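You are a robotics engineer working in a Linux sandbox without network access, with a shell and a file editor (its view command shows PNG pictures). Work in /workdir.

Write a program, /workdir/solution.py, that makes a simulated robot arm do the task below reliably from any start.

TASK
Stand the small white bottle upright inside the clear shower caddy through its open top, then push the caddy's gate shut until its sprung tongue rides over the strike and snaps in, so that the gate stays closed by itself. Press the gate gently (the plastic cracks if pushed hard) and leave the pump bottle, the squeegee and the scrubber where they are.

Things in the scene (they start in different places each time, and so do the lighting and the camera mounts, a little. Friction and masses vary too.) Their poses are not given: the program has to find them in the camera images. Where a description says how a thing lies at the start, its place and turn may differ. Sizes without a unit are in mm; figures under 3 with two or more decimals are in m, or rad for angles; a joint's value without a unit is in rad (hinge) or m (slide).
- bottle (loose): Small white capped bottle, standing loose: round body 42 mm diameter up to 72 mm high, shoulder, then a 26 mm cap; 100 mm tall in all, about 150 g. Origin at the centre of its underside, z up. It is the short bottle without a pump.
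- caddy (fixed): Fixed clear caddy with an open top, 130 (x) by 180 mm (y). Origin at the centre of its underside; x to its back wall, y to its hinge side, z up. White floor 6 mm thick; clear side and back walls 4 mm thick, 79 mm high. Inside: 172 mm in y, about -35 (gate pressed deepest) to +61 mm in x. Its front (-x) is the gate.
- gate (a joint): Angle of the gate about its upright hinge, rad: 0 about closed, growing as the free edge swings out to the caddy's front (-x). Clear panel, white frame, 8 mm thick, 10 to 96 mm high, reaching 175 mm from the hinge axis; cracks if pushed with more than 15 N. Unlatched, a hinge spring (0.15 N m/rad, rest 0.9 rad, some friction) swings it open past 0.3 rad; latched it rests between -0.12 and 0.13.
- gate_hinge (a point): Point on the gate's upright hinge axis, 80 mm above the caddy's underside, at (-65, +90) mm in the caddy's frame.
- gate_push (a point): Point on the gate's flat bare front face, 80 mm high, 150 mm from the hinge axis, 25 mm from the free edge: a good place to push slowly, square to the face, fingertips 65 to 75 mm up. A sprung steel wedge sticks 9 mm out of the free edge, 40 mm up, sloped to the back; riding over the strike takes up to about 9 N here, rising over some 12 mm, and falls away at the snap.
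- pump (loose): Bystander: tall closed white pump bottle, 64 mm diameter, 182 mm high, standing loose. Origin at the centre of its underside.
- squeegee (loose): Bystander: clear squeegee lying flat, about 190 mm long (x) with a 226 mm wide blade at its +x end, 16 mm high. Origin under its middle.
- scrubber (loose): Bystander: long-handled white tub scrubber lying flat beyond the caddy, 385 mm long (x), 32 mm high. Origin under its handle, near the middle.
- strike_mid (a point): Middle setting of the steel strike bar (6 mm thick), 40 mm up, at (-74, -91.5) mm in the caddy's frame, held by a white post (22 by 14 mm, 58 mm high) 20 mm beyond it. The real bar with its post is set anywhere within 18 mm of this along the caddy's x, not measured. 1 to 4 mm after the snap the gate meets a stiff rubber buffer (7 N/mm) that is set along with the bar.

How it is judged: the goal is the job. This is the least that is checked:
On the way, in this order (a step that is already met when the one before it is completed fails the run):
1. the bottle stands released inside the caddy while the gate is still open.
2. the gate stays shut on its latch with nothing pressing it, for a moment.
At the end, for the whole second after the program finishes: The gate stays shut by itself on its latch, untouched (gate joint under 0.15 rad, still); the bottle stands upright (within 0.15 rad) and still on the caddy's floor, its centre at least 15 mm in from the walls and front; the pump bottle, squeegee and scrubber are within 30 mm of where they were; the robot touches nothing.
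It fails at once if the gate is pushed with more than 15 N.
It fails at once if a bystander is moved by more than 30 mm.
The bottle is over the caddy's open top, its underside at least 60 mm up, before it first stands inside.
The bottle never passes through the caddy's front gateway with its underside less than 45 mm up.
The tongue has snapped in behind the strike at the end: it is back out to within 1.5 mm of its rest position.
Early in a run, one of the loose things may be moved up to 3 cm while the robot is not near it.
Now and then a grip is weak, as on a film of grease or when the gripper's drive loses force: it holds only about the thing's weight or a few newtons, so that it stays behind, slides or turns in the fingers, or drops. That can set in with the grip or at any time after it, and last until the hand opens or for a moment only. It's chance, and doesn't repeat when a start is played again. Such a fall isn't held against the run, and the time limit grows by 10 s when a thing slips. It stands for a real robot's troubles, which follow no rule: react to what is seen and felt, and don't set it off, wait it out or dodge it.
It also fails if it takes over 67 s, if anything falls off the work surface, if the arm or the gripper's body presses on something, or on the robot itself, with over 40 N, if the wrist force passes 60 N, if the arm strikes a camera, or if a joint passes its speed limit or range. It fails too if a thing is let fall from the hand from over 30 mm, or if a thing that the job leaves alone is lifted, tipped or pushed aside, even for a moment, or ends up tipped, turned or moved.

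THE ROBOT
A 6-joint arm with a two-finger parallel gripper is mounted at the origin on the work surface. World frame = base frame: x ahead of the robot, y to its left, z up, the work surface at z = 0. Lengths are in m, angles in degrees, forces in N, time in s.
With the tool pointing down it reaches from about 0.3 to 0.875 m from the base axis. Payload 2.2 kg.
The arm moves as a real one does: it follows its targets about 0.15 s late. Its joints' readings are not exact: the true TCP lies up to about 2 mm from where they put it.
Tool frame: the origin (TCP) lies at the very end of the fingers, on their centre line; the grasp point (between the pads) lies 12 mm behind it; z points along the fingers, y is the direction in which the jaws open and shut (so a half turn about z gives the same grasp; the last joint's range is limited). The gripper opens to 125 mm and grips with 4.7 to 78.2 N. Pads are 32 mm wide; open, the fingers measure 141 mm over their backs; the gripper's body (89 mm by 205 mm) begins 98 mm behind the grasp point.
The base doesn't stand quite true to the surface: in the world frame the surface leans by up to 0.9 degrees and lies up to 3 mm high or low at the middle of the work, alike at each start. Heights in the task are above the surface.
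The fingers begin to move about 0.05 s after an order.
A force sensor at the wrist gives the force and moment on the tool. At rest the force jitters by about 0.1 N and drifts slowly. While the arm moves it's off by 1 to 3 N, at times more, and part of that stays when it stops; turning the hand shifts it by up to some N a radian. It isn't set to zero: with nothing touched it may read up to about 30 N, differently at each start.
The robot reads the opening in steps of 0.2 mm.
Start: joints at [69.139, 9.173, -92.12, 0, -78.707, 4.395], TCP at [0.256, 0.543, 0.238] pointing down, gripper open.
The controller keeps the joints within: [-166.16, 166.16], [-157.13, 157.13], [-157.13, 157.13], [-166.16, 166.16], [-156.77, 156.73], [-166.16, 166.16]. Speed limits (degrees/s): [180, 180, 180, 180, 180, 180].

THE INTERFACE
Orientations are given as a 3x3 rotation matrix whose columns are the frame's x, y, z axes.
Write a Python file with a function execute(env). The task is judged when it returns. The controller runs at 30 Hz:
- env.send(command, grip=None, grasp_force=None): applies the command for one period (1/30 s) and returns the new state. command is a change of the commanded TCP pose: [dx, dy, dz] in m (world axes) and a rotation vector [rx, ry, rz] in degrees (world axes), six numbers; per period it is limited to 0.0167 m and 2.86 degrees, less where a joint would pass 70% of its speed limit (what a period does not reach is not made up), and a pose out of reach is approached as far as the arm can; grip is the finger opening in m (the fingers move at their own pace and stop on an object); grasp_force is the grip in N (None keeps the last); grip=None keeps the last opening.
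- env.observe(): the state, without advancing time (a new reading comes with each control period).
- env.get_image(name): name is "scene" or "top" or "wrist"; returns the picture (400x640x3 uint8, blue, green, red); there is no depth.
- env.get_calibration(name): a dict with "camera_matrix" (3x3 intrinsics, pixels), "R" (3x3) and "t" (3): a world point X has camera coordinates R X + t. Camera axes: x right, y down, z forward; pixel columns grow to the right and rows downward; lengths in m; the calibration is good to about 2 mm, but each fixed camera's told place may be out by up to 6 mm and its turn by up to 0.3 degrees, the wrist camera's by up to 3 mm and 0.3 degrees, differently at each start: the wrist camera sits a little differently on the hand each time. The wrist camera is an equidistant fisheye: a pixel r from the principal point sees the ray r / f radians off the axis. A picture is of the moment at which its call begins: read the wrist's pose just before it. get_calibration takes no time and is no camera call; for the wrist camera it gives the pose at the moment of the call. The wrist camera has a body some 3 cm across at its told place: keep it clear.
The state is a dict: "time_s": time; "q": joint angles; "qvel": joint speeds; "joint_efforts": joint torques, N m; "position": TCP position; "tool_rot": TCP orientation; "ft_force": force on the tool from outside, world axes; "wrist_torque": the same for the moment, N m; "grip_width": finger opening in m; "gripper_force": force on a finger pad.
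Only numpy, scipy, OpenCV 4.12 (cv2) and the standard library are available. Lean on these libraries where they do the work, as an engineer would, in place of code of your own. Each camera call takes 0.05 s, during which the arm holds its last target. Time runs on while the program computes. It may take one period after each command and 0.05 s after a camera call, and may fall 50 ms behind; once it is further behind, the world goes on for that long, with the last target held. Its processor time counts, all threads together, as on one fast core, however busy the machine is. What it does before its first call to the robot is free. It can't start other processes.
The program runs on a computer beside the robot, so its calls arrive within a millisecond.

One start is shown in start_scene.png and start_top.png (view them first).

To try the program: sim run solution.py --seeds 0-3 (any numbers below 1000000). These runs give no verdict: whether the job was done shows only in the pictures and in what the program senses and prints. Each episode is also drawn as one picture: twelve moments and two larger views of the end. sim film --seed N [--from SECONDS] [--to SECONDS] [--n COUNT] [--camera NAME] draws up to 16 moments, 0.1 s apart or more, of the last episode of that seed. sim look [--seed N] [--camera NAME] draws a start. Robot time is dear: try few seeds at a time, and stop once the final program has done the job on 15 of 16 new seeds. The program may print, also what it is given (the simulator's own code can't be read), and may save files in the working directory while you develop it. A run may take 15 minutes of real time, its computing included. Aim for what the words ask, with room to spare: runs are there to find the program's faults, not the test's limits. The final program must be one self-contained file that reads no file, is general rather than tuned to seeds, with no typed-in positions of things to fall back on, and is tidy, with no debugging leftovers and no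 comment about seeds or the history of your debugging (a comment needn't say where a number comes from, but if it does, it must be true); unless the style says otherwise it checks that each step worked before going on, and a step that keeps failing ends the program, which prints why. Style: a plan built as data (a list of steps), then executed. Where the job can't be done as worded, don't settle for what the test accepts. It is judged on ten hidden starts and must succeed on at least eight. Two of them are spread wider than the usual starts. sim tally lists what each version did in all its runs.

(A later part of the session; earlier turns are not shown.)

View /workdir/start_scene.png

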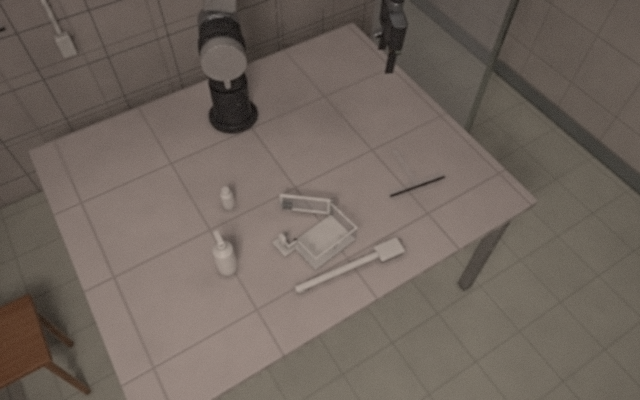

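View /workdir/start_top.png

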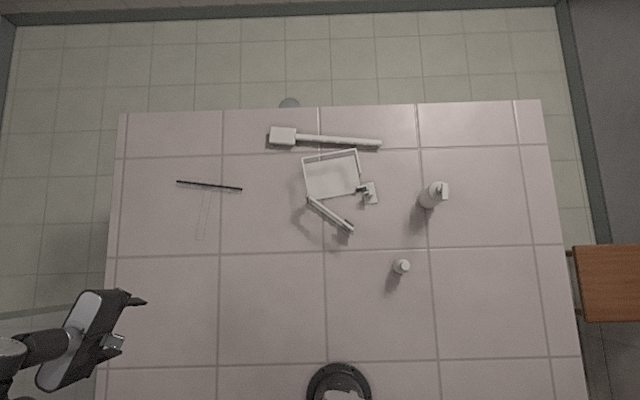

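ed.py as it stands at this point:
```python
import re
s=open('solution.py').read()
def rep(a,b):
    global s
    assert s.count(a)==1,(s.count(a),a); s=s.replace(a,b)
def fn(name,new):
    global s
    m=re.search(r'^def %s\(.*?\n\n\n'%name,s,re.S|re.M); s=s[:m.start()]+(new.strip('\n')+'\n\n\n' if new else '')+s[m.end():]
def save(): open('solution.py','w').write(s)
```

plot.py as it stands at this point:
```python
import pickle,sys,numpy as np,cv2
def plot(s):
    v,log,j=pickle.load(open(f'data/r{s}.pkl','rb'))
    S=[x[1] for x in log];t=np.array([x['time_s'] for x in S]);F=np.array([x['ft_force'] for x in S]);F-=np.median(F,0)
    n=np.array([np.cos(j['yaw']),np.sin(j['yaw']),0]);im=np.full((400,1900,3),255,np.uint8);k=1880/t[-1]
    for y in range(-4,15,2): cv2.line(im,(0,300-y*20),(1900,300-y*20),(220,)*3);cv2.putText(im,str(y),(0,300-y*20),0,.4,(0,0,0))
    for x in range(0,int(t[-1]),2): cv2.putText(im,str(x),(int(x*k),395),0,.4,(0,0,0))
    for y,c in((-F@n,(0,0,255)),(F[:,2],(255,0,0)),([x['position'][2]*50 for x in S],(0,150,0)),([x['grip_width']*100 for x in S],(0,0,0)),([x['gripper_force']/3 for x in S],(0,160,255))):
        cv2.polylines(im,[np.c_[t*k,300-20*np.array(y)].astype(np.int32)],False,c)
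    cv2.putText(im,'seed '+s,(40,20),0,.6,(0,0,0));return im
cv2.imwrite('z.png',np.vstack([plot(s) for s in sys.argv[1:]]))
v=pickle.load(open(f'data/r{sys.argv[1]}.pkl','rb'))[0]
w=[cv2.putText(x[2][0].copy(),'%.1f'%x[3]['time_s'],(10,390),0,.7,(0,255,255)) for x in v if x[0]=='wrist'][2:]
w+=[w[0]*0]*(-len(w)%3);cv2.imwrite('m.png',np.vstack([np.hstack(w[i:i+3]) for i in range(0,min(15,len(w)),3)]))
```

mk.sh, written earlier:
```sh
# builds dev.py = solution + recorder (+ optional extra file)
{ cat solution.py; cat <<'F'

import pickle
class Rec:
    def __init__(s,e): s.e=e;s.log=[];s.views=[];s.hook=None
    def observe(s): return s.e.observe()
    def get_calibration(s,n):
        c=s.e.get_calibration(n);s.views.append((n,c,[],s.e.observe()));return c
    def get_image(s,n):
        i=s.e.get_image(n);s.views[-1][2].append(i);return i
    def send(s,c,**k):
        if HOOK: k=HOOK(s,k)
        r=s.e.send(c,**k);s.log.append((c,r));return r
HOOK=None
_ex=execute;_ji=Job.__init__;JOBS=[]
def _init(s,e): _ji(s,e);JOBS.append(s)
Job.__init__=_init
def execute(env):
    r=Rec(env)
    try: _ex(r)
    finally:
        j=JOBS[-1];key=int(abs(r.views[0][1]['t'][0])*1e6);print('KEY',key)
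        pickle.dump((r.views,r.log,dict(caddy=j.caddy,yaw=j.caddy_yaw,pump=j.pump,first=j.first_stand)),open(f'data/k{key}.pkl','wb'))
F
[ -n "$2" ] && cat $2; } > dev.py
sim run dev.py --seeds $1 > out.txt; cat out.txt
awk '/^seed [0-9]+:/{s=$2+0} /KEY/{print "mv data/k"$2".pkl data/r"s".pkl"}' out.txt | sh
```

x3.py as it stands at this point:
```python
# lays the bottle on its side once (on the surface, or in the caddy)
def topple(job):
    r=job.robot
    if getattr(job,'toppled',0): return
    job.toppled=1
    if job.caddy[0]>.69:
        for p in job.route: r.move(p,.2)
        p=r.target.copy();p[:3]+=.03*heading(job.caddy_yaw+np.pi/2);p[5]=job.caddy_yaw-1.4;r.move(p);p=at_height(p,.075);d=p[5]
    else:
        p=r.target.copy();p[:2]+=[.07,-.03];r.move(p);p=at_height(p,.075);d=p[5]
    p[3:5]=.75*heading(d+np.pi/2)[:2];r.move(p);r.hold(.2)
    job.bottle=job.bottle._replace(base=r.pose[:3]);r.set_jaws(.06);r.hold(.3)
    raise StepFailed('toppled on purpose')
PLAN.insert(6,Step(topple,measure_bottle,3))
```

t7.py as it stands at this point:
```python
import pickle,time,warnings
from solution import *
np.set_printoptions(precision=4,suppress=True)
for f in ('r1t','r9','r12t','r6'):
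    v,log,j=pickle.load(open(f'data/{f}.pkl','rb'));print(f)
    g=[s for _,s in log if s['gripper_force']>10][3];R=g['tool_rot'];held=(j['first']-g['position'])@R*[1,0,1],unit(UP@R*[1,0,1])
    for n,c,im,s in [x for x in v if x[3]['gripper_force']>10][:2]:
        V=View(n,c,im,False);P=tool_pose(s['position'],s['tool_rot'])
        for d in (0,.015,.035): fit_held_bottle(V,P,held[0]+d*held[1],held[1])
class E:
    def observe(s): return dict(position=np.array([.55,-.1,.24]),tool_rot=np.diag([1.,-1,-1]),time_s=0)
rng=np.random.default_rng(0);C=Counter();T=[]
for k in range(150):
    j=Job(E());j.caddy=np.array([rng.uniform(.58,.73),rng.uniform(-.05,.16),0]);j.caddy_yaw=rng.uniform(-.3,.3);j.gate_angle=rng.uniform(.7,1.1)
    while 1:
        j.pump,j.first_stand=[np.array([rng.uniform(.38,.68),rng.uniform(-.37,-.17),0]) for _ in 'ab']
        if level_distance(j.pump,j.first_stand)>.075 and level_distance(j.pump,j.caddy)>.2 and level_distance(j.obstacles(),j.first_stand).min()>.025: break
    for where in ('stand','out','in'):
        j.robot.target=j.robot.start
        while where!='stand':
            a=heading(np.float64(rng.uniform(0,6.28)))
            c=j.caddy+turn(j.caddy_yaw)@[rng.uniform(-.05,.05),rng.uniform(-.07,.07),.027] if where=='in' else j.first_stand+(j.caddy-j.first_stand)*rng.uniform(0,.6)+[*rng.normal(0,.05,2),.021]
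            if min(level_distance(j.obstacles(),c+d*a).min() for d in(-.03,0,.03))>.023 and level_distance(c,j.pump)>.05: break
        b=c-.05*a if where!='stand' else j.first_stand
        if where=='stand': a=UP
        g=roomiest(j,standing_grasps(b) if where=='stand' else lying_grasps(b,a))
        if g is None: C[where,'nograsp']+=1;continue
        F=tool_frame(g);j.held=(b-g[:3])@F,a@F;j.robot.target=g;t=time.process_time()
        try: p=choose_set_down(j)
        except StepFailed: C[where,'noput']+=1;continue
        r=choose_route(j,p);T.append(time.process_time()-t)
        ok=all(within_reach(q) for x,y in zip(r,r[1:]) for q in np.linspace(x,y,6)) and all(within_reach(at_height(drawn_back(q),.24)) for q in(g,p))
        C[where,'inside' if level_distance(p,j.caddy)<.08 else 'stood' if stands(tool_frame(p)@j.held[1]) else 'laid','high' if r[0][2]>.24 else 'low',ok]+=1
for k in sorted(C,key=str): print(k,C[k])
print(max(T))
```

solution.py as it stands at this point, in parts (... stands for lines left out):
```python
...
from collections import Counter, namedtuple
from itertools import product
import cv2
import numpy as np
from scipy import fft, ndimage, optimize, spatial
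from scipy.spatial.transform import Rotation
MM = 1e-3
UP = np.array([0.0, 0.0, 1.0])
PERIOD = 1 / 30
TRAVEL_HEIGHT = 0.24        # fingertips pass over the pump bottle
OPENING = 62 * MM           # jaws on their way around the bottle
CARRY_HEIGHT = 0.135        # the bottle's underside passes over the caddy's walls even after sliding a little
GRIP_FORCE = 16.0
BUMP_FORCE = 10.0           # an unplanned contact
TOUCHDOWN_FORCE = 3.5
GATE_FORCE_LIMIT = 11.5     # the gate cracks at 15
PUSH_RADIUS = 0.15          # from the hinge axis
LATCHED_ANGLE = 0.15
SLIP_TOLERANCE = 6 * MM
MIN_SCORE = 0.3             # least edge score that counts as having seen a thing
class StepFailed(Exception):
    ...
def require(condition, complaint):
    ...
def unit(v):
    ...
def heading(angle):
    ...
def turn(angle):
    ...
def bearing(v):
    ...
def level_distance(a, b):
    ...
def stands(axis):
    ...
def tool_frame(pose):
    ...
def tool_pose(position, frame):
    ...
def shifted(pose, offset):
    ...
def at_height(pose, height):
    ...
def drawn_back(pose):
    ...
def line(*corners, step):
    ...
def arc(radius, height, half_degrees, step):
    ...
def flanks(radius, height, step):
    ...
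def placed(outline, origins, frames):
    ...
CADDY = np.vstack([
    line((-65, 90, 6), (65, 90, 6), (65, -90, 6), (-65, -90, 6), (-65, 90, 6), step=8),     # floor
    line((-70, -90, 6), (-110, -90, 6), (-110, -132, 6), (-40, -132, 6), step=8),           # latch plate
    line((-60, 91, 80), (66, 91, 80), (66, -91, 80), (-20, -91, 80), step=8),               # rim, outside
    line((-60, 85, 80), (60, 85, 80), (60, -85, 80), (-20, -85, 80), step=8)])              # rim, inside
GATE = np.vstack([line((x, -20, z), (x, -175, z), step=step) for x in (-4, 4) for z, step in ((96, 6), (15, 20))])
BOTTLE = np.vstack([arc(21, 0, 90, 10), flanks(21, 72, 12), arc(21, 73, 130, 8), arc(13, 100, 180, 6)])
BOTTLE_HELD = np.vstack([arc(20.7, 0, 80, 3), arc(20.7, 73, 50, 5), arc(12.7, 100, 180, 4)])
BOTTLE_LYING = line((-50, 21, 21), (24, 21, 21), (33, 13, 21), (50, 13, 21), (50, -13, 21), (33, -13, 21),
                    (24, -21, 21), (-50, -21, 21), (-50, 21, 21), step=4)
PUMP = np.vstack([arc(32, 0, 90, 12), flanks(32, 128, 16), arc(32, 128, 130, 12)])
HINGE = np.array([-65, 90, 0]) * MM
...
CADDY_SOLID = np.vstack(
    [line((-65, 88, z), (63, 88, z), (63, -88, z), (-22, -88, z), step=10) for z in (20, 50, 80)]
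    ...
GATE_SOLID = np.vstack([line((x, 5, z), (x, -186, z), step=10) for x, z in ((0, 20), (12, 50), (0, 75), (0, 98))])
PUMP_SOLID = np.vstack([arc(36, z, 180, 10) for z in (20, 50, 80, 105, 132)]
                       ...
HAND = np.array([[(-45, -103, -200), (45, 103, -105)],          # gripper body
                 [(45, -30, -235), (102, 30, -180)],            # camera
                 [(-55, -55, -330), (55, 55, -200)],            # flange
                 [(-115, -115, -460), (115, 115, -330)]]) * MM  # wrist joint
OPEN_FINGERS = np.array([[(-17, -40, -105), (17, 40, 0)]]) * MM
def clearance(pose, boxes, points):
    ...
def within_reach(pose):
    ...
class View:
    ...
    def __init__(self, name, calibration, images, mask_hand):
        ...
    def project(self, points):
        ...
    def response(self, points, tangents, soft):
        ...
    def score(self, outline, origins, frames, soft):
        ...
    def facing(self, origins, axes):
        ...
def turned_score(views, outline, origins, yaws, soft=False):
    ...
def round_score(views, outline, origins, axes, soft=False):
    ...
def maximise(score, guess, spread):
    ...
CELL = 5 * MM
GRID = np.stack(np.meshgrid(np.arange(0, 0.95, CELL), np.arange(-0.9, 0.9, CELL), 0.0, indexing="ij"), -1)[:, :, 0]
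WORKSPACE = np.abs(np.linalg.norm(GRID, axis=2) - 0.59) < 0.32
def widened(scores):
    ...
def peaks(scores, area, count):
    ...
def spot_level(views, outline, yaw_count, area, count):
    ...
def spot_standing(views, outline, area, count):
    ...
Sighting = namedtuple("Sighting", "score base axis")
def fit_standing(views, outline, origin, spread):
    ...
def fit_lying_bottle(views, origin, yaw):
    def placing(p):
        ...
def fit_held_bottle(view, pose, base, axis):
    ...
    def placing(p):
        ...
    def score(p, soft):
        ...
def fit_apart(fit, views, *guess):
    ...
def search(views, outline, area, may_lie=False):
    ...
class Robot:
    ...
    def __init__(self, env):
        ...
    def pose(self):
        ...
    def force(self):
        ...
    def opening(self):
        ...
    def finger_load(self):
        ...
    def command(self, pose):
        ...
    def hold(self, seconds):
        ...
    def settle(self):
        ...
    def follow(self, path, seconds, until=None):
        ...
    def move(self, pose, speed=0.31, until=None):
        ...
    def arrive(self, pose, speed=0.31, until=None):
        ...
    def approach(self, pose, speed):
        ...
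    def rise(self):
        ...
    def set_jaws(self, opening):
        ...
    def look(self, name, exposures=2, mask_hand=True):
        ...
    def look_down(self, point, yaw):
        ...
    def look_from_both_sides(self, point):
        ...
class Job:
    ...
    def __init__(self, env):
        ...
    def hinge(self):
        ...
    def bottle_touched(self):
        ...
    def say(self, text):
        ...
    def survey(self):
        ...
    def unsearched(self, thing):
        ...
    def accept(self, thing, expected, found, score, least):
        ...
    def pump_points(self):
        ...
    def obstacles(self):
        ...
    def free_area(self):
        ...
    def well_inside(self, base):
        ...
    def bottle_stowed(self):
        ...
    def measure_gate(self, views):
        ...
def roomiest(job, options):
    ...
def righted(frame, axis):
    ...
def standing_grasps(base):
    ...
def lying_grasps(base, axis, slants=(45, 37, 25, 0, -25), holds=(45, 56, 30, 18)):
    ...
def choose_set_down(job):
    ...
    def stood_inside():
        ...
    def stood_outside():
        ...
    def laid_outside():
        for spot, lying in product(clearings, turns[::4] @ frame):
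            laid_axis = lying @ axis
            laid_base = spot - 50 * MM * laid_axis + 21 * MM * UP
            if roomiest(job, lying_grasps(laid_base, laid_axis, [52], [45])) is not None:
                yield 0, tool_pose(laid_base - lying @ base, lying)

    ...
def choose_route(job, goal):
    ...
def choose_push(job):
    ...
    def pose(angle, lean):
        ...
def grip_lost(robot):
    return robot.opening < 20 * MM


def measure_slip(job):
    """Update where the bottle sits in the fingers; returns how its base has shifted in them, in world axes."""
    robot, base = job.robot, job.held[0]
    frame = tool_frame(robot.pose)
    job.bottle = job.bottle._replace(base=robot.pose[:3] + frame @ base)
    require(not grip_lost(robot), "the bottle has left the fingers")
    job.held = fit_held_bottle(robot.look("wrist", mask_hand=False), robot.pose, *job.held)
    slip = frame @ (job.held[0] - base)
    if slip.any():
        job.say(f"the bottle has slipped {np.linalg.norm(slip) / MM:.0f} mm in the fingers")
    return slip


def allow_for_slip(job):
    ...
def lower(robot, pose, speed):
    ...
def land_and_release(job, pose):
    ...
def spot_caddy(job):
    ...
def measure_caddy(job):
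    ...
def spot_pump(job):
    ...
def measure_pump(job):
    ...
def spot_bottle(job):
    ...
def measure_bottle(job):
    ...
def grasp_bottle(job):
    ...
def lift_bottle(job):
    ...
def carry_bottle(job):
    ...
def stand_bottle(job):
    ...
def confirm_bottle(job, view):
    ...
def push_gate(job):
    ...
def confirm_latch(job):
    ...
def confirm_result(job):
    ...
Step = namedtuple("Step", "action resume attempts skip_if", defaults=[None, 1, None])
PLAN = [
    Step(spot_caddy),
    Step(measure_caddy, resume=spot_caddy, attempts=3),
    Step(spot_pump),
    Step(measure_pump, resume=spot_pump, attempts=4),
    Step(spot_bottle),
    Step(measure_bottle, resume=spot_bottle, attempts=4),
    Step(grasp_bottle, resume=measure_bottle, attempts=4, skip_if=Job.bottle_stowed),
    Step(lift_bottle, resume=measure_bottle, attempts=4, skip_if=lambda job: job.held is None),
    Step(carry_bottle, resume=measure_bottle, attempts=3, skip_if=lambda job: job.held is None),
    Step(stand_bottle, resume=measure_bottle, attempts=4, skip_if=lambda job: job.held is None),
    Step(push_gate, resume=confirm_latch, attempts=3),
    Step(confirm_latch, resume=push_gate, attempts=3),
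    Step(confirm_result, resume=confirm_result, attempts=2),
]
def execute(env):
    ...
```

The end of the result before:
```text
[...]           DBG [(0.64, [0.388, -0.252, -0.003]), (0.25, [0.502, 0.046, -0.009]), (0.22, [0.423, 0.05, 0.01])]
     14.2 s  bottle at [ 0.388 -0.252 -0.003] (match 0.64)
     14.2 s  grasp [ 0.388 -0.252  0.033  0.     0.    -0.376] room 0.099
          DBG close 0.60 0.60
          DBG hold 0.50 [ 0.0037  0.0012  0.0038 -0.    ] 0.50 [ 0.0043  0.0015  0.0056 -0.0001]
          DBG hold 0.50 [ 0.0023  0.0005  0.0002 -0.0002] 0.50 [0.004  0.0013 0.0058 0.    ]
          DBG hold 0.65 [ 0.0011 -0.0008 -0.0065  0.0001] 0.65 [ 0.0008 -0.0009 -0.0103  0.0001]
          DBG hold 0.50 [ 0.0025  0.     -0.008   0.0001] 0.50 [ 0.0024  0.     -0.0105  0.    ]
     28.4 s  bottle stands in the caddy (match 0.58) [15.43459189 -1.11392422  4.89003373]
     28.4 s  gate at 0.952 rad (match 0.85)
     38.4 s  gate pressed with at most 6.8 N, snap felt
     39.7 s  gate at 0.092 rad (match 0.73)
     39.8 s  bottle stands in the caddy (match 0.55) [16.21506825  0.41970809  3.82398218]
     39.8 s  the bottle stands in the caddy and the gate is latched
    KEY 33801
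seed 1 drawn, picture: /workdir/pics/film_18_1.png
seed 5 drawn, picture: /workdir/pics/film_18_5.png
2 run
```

```bash
cd /workdir; sed -i 's/PLAN.insert(6,/PLAN.insert([s.action for s in PLAN].index(carry_bottle),/' x3.py; bash mk.sh 1,5 x3.py | sed 's/, \[0.0, 0.0, 1.0\]//g'; wc -l solution.py
```

```text
seed 1: ran (35.73 s, 2.57 s of it while the program computed)
  peaks (forces smoothed over 0.04 s; joint_speed as a share of its limit): {'wrist_N': 10.23, 'joint_speed': 0.45}
  printed:
      4.2 s  caddy at [0.706 0.109 0.002] (match 0.71)
      4.2 s  gate at 1.084 rad (match 0.58)
          DBG [(0.52, [0.461, -0.211, -0.005]), (0.29, [0.634, -0.24, -0.01]), (0.27, [0.406, -0.783, -0.006])]
      6.9 s  pump bottle at [ 0.457 -0.209 -0.004] (match 0.54)
          DBG [(0.4, [0.64, -0.233, -0.001]), (0.33, [0.662, -0.248, -0.007]), (0.33, [0.534, 0.07, -0.003])]
          DBG [(0.49, [0.659, -0.242, -0.0]), (0.25, [0.418, -0.178, 0.007]), (0.22, [0.657, -0.021, 0.01])]
      9.5 s  bottle at [ 0.659 -0.242 -0.   ] (match 0.49)
      9.5 s  grasp [ 0.659 -0.242  0.036  0.     0.    -0.352] room 0.114
          DBG close 0.41 0.40
          DBG hold 0.40 [ 0.0068  0.0033  0.0212 -0.003 ] 0.41 [ 0.0078  0.0036  0.0296 -0.0031]
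          DBG hold 0.56 [ 0.0049  0.002   0.0159 -0.0025] 0.56 [ 0.0048  0.002   0.016  -0.0025]
     19.2 s  topple: failed, toppled on purpose
          DBG [(0.45, [0.72, 0.14, 0.027], [0.4, -0.9, 0.0]), (0.29, [0.793, 0.011, 0.012], [-1.0, -0.2, 0.0]), (0.27, [0.738, 0.081, -0.008])]
     28.1 s  bottle at [0.72  0.14  0.027] (match 0.45)
     28.1 s  grasp_bottle: failed, there is no room for the hand at the bottle
          DBG [(0.43, [0.719, 0.14, 0.029], [0.4, -0.9, 0.0]), (0.27, [0.737, 0.085, 0.01]), (0.26, [0.572, 0.268, 0.031], [-0.1, 1.0, 0.0])]
     30.4 s  bottle at [0.719 0.14  0.029] (match 0.43)
     30.4 s  grasp_bottle: failed, there is no room for the hand at the bottle
          DBG [(0.42, [0.72, 0.14, 0.028], [0.4, -0.9, 0.0]), (0.3, [0.738, 0.08, 0.001]), (0.26, [0.571, 0.268, 0.031], [-0.0, 1.0, 0.0])]
     32.3 s  bottle at [0.72  0.14  0.028] (match 0.42)
     32.3 s  grasp_bottle: failed, there is no room for the hand at the bottle
          DBG [(0.45, [0.72, 0.14, 0.028], [0.4, -0.9, 0.0]), (0.27, [0.572, 0.268, 0.031], [-0.1, 1.0, 0.0]), (0.27, [0.738, 0.085, 0.009])]
     34.4 s  bottle at [0.72  0.14  0.028] (match 0.45)
     34.4 s  grasp_bottle: failed, there is no room for the hand at the bottle
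     34.4 s  giving up after 4 failures of this step
    KEY 21614
seed 5: ran (71.03 s, 3.16 s of it while the program computed)
  peaks (forces smoothed over 0.04 s; joint_speed as a share of its limit): {'wrist_N': 18.56, 'joint_speed': 0.58}
  printed:
      4.0 s  caddy at [ 0.597  0.144 -0.   ] (match 0.64)
      4.1 s  gate at 0.964 rad (match 0.66)
          DBG [(0.51, [0.619, -0.321, 0.0]), (0.29, [0.431, 0.058, -0.009]), (0.28, [0.425, 0.212, 0.002])]
      6.7 s  pump bottle at [ 0.616 -0.318 -0.006] (match 0.56)
          DBG [(0.46, [0.413, -0.265, -0.002]), (0.28, [0.45, 0.134, 0.008]), (0.28, [0.415, 0.107, 0.006])]
          DBG [(0.56, [0.388, -0.252, -0.004]), (0.15, [0.375, -0.068, -0.008]), (0.14, [0.377, -0.473, 0.009])]
      9.5 s  bottle at [ 0.388 -0.252 -0.004] (match 0.56)
      9.5 s  grasp [ 0.388 -0.252  0.032  0.     0.    -0.576] room 0.096
          DBG close 0.59 0.59
          DBG hold 0.51 [ 0.003   0.0014  0.0018 -0.0001] 0.50 [ 0.003   0.0014 -0.0005 -0.0002]
          DBG hold 0.53 [ 0.0025  0.0011  0.0002 -0.0002] 0.53 [ 0.     -0.0003 -0.0153 -0.0001]
     16.5 s  topple: failed, toppled on purpose
          DBG [(0.46, [0.458, -0.278, 0.017], [0.8, -0.6, 0.0]), (0.36, [0.542, -0.333, 0.015], [-0.8, 0.5, 0.0]), (0.21, [0.423, -0.349, 0.014], [-0.0, 1.0, 0.0])]
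     25.7 s  bottle at [ 0.458 -0.278  0.017] (match 0.46)
     25.7 s  grasp [ 0.495 -0.303  0.001  0.     0.    -0.587] room 0.004
          DBG hold 0.29 [-0.0046 -0.0062  0.0255  0.0031] 0.45 [-1.000e-04 -7.400e-03  1.313e-01  7.000e-04]
     29.8 s  the bottle has slipped 17 mm in the fingers
     32.5 s  lift_bottle: failed, the grip does not hold the bottle
          DBG [(0.45, [0.455, -0.278, 0.017], [0.8, -0.6, 0.0]), (0.33, [0.537, -0.334, 0.016], [-0.8, 0.6, 0.0]), (0.22, [0.505, -0.227, 0.014], [-1.0, 0.0, 0.0])]
     35.9 s  bottle at [ 0.455 -0.278  0.017] (match 0.45)
     35.9 s  grasp [ 0.492 -0.303  0.001  0.     0.    -0.583] room 0.006
          DBG hold 0.34 [-0.0059 -0.0056 -0.0335  0.0002] 0.43 [ 0.0011 -0.0099  0.0786  0.0006]
          DBG hold 0.39 [ 0.0006 -0.0061  0.0275 -0.0009] 0.51 [ 0.001  -0.0099  0.0789  0.0006]
     41.6 s  the bottle has slipped 15 mm in the fingers
     46.0 s  lift_bottle: failed, the grip does not hold the bottle
          DBG [(0.46, [0.455, -0.28, 0.017], [0.8, -0.6, 0.0]), (0.37, [0.537, -0.335, 0.014], [-0.8, 0.6, 0.0]), (0.22, [0.424, -0.35, 0.014], [-0.0, 1.0, 0.0])]
     49.1 s  bottle at [ 0.455 -0.28   0.017] (match 0.46)
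     49.1 s  grasp [ 0.492 -0.305  0.001  0.     0.    -0.586] room 0.007
          DBG hold 0.34 [-0.0055 -0.0057 -0.0223  0.0008] 0.39 [ 0.0018 -0.0096  0.0983 -0.0014]
          DBG hold 0.37 [ 0.0012 -0.0049  0.0231 -0.    ] 0.47 [ 0.0017 -0.0099  0.0944  0.0007]
     54.8 s  the bottle has slipped 17 mm in the fingers
     59.2 s  lift_bottle: failed, the grip does not hold the bottle
          DBG [(0.44, [0.459, -0.283, 0.017], [0.8, -0.6, 0.0]), (0.34, [0.541, -0.339, 0.017], [-0.8, 0.5, 0.0]), (0.21, [0.304, -0.491, 0.012], [1.0, 0.0, 0.0])]
     62.4 s  bottle at [ 0.459 -0.283  0.017] (match 0.44)
     62.4 s  grasp [ 0.496 -0.309  0.001  0.     0.    -0.601] room 0.006
          DBG hold 0.28 [-0.0053 -0.0061 -0.0312 -0.0048] 0.40 [ 0.0012 -0.0098  0.0786 -0.0011]
     66.5 s  the bottle has slipped 15 mm in the fingers
     69.1 s  lift_bottle: failed, the grip does not hold the bottle
     69.1 s  giving up after 4 failures of this step
    KEY 33801
seed 1 drawn, picture: /workdir/pics/film_20_1.png
seed 5 drawn, picture: /workdir/pics/film_20_5.png
2 run
893 solution.py
```

```bash
cd /workdir; cat > e6.py <<'E'
from ed import *
rep("return robot.opening < 20 * MM","return not 20 * MM < robot.opening < 50 * MM")
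rep('''    job.held = fit_held_bottle(robot''','''    if stands(-job.held[1]):    # held crosswise, it shows the camera too little of its cap to tell
        job.held = fit_held_bottle(robot''')
fn("lying_grasps",'''
def lying_grasps(base, axis, slant_degrees=(45, 37, 25, 0, -25), holds_mm=(45, 56, 30, 18), offsets_mm=(0, 10, -10)):
    """Options for taking a lying bottle. The more the hand slants over its cap, the easier it is to stand it up."""
    options = []
    for slant, hold, offset, side in product(np.radians(slant_degrees), holds_mm, offsets_mm, (1, -1)):
        fingers, jaws = -np.cos(slant) * UP - np.sin(slant) * axis, side * np.cross(UP, axis)
        depth = 15 * (1 - abs(np.sin(slant))) / np.cos(slant)       # keeps the pads' low corners off the surface
        tip = base + (hold * axis + depth * fingers + offset * jaws) * MM
        frame = np.column_stack([np.cross(jaws, fingers), jaws, fingers])
        options.append((abs(hold - 45) / 10 + abs(offset) / 4 - 6 * slant, tool_pose(tip, frame)))
    return options
''')
rep("[52], [45])","[52], [45], [0])")
save()
E
python3 e6.py; python3 t7.py | grep -v DBG;  bash mk.sh 1,5 x3.py | sed 's/, \[0.0, 0.0, 1.0\]//g'
```

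```text
r1t
r9
r12t
r6
('in', 'inside', 'low', True) 2
('in', 'laid', 'high', True) 2
('in', 'laid', 'low', True) 98
('in', 'nograsp') 7
('in', 'noput') 9
('in', 'stood', 'low', True) 32
('out', 'inside', 'high', True) 1
('out', 'inside', 'low', False) 1
('out', 'inside', 'low', True) 61
('out', 'laid', 'low', True) 65
('out', 'nograsp') 1
('out', 'noput') 9
('out', 'stood', 'low', True) 12
('stand', 'inside', 'high', True) 2
('stand', 'inside', 'low', True) 148
0.24571929699999906
seed 1: stopped at 77.00 s: out of time (77.0 s, 2.23 s of it while the program computed)
  peaks (forces smoothed over 0.04 s; joint_speed as a share of its limit): {'wrist_N': 5.3, 'joint_speed': 0.52}
  printed:
      4.2 s  caddy at [0.706 0.109 0.002] (match 0.71)
      4.2 s  gate at 1.084 rad (match 0.58)
          DBG [(0.52, [0.461, -0.211, -0.005]), (0.29, [0.634, -0.24, -0.01]), (0.27, [0.406, -0.783, -0.006])]
      6.8 s  pump bottle at [ 0.457 -0.21  -0.003] (match 0.54)
          DBG [(0.4, [0.64, -0.233, -0.001]), (0.33, [0.662, -0.248, -0.007]), (0.33, [0.534, 0.07, -0.003])]
          DBG [(0.49, [0.659, -0.242, -0.0]), (0.25, [0.419, -0.179, 0.01]), (0.21, [0.657, -0.02, 0.006])]
      9.4 s  bottle at [ 0.659 -0.242 -0.   ] (match 0.49)
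      9.4 s  grasp [ 0.659 -0.242  0.036  0.     0.    -0.352] room 0.114
          DBG close 0.39 0.39
          DBG hold 0.40 [ 0.0059  0.0014  0.0137 -0.0014] 0.42 [ 0.0075  0.002   0.0163 -0.0013]
     14.1 s  lift_bottle: failed, the bottle has left the fingers
          DBG [(0.52, [0.649, -0.234, -0.001]), (0.22, [0.844, -0.108, 0.012], [-0.0, -1.0, 0.0]), (0.21, [0.657, -0.011, 0.002])]
     18.8 s  bottle at [ 0.649 -0.234 -0.001] (match 0.52)
     18.8 s  grasp [ 0.649 -0.234  0.035  0.     0.    -0.346] room 0.105
          DBG close 0.37 0.37
          DBG hold 0.44 [ 0.0029  0.0003 -0.0001 -0.0015] 0.43 [ 0.0009 -0.0004 -0.0029 -0.0024]
          DBG hold 0.57 [ 0.0048  0.001   0.0055 -0.0022] 0.57 [ 0.0037  0.0005  0.001  -0.0022]
     28.4 s  topple: failed, toppled on purpose
          DBG [(0.46, [0.719, 0.136, 0.027], [0.4, -0.9, 0.0]), (0.28, [0.734, 0.08, -0.003]), (0.27, [0.793, 0.01, 0.012], [-1.0, -0.2, 0.0])]
     33.9 s  bottle at [0.719 0.136 0.027] (match 0.46)
     34.0 s  grasp [ 0.726  0.09   0.012  0.     0.    -1.204] room 0.006
     50.0 s  stand_bottle: failed, the bottle does not stand where it was put
          DBG [(0.44, [0.673, -0.094, 0.021], [-0.3, -0.9, 0.0]), (0.27, [0.653, -0.154, -0.01]), (0.26, [0.542, 0.095, 0.012], [1.0, 0.2, 0.0])]
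     52.5 s  bottle at [ 0.673 -0.094  0.021] (match 0.44)
     52.5 s  grasp [ 0.66  -0.133  0.017  0.742 -0.256  1.238] room 0.025
          DBG hold 0.48 [-0.0003  0.0062  0.0185 -0.0032] 0.54 [ 0.0015  0.0099  0.0687 -0.0027]
          DBG hold 0.34 [-0.0003  0.0062  0.012  -0.0029] 0.43 [ 0.0014  0.0099  0.0848 -0.0046]
          DBG hold 0.61 [ 0.0002  0.0062  0.0212 -0.003 ] 0.69 [ 0.0016  0.01    0.0697 -0.0026]
          DBG hold 0.64 [ 0.0002  0.0062  0.017  -0.0026] 0.69 [ 0.0015  0.0099  0.066  -0.0027]
     71.0 s  bottle stands in the caddy (match 0.55) [11.67248829  2.82516837  6.96404383]
     71.0 s  gate at 1.080 rad (match 0.79)
    KEY 21614
seed 5: ran (74.49 s, 1.96 s of it while the program computed)
  peaks (forces smoothed over 0.04 s; joint_speed as a share of its limit): {'wrist_N': 23.51, 'joint_speed': 0.69}
  printed:
      3.8 s  caddy at [0.597 0.144 0.   ] (match 0.64)
      3.8 s  gate at 0.964 rad (match 0.66)
          DBG [(0.51, [0.619, -0.321, 0.0]), (0.29, [0.431, 0.058, -0.009]), (0.28, [0.425, 0.212, 0.002])]
      6.2 s  pump bottle at [ 0.617 -0.317 -0.005] (match 0.57)
          DBG [(0.46, [0.413, -0.265, -0.002]), (0.28, [0.45, 0.134, 0.008]), (0.28, [0.415, 0.107, 0.006])]
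          DBG [(0.56, [0.389, -0.253, -0.004]), (0.14, [0.375, -0.069, -0.007]), (0.13, [0.376, -0.036, -0.006])]
      8.8 s  bottle at [ 0.389 -0.253 -0.004] (match 0.56)
      8.8 s  grasp [ 0.389 -0.253  0.032  0.     0.    -0.576] room 0.096
          DBG close 0.58 0.58
          DBG hold 0.49 [ 0.0033  0.0016  0.0017 -0.    ] 0.49 [ 0.0037  0.0018  0.0043 -0.    ]
          DBG hold 0.52 [ 0.0066  0.0001 -0.0099 -0.0006] 0.52 [ 0.0067  0.0001 -0.0088 -0.0007]
     15.9 s  topple: failed, toppled on purpose
          DBG [(0.46, [0.449, -0.277, 0.017], [0.8, -0.5, 0.0]), (0.38, [0.534, -0.331, 0.014], [-0.8, 0.5, 0.0]), (0.21, [0.303, -0.491, 0.012], [1.0, 0.0, 0.0])]
     20.6 s  bottle at [ 0.449 -0.277  0.017] (match 0.46)
     20.6 s  grasp [ 0.487 -0.301  0.002  0.     0.    -0.557] room 0.005
     33.7 s  stand_bottle: failed, the bottle stands, but not yet well inside the caddy
          DBG [(0.47, [0.274, -0.298, 0.018], [0.8, -0.5, 0.0]), (0.31, [0.355, -0.354, 0.016], [-0.8, 0.6, 0.0]), (0.25, [0.372, -0.353, 0.014], [0.0, 1.0, 0.0])]
     36.4 s  bottle at [ 0.274 -0.298  0.018] (match 0.47)
     36.4 s  grasp [ 0.308 -0.32   0.013  0.419  0.664 -0.563] room 0.022
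     40.8 s  lift_bottle: failed, the bottle has left the fingers
          DBG [(0.47, [0.276, -0.301, 0.017], [0.8, -0.5, 0.0]), (0.34, [0.358, -0.358, 0.014], [-0.8, 0.6, 0.0]), (0.24, [0.373, -0.353, 0.014], [-0.0, 1.0, 0.0])]
     45.6 s  bottle at [ 0.276 -0.301  0.017] (match 0.47)
     45.6 s  grasp [ 0.311 -0.323  0.013  0.42   0.664 -0.564] room 0.025
          DBG hold 0.61 [ 0.0058 -0.0032 -0.012   0.0005] 0.61 [ 0.0043 -0.0022  0.0048  0.0002]
          DBG hold 0.65 [ 0.0042 -0.0024  0.003   0.0006] 0.65 [ 0.0037 -0.0022  0.0021  0.0006]
          DBG hold 0.75 [ 0.0066 -0.0033 -0.0087  0.0001] 0.75 [ 0.0063 -0.0033 -0.0083  0.0001]
          DBG hold 0.73 [ 0.0056 -0.0031  0.0002  0.0004] 0.73 [ 0.0067 -0.0035 -0.0036  0.0005]
     61.6 s  bottle stands in the caddy (match 0.55) [16.07509423 -2.2710078   5.09754242]
     61.6 s  gate at 0.956 rad (match 0.85)
     71.7 s  gate pressed with at most 6.7 N, snap felt
     73.0 s  gate at 0.092 rad (match 0.75)
     73.1 s  bottle stands in the caddy (match 0.53) [17.13627678 -1.44629145  3.86287309]
     73.1 s  the bottle stands in the caddy and the gate is latched
    KEY 33801
seed 1 drawn, picture: /workdir/pics/film_22_1.png
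seed 5 drawn, picture: /workdir/pics/film_22_5.png
2 run
```

```bash
cd /workdir; python3 plot.py 5 1; python3 - <<'E'
import pickle,numpy as np
for s,a,b in((1,12.9,14.1),(5,39.9,40.9)):
    for _,x in pickle.load(open(f'/workdir/data/r{s}.pkl','rb'))[1][::2]:
        if a<x['time_s']<b: print(s,round(x['time_s'],2),round(x['position'][2],3),round(x['grip_width'],4),round(x['gripper_force'],1))
E
sim film --seed 5 --from 22 --to 62 --n 16 --camera scene
```

View /workdir/z.png

View /workdir/pics/film_22_5.png

```text
1 12.95 0.034 0.0418 16.0
1 13.02 0.038 0.0418 16.0
1 13.08 0.047 0.0418 16.0
1 13.15 0.057 0.0418 16.0
1 13.22 0.062 0.0418 16.0
1 13.38 0.061 0.0418 16.0
1 13.45 0.062 0.0418 16.0
1 13.52 0.061 0.0418 16.0
1 13.58 0.063 0.0418 16.0
1 13.65 0.069 0.0416 13.5
1 13.72 0.078 0.0414 13.0
1 13.78 0.089 0.0258 9.9
1 13.85 0.1 0.0217 11.6
1 13.92 0.111 0.0053 0.0
1 13.98 0.12 0.0014 0.0
1 14.05 0.118 0.0004 0.0
5 39.97 0.013 0.0416 20.3
5 40.03 0.013 0.0416 15.9
5 40.1 0.013 0.0416 15.9
5 40.17 0.012 0.0416 14.4
5 40.23 0.012 0.0416 13.9
5 40.3 0.012 0.0416 13.9
5 40.37 0.012 0.0416 13.9
5 40.43 0.012 0.0416 13.9
5 40.5 0.014 0.0416 13.9
5 40.57 0.021 0.0414 13.9
5 40.63 0.03 0.0406 13.9
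5 40.7 0.041 0.0303 15.5
5 40.77 0.048 0.0087 12.1
5 40.83 0.049 0.0022 12.9
picture: /workdir/pics/part_0_5.png
```

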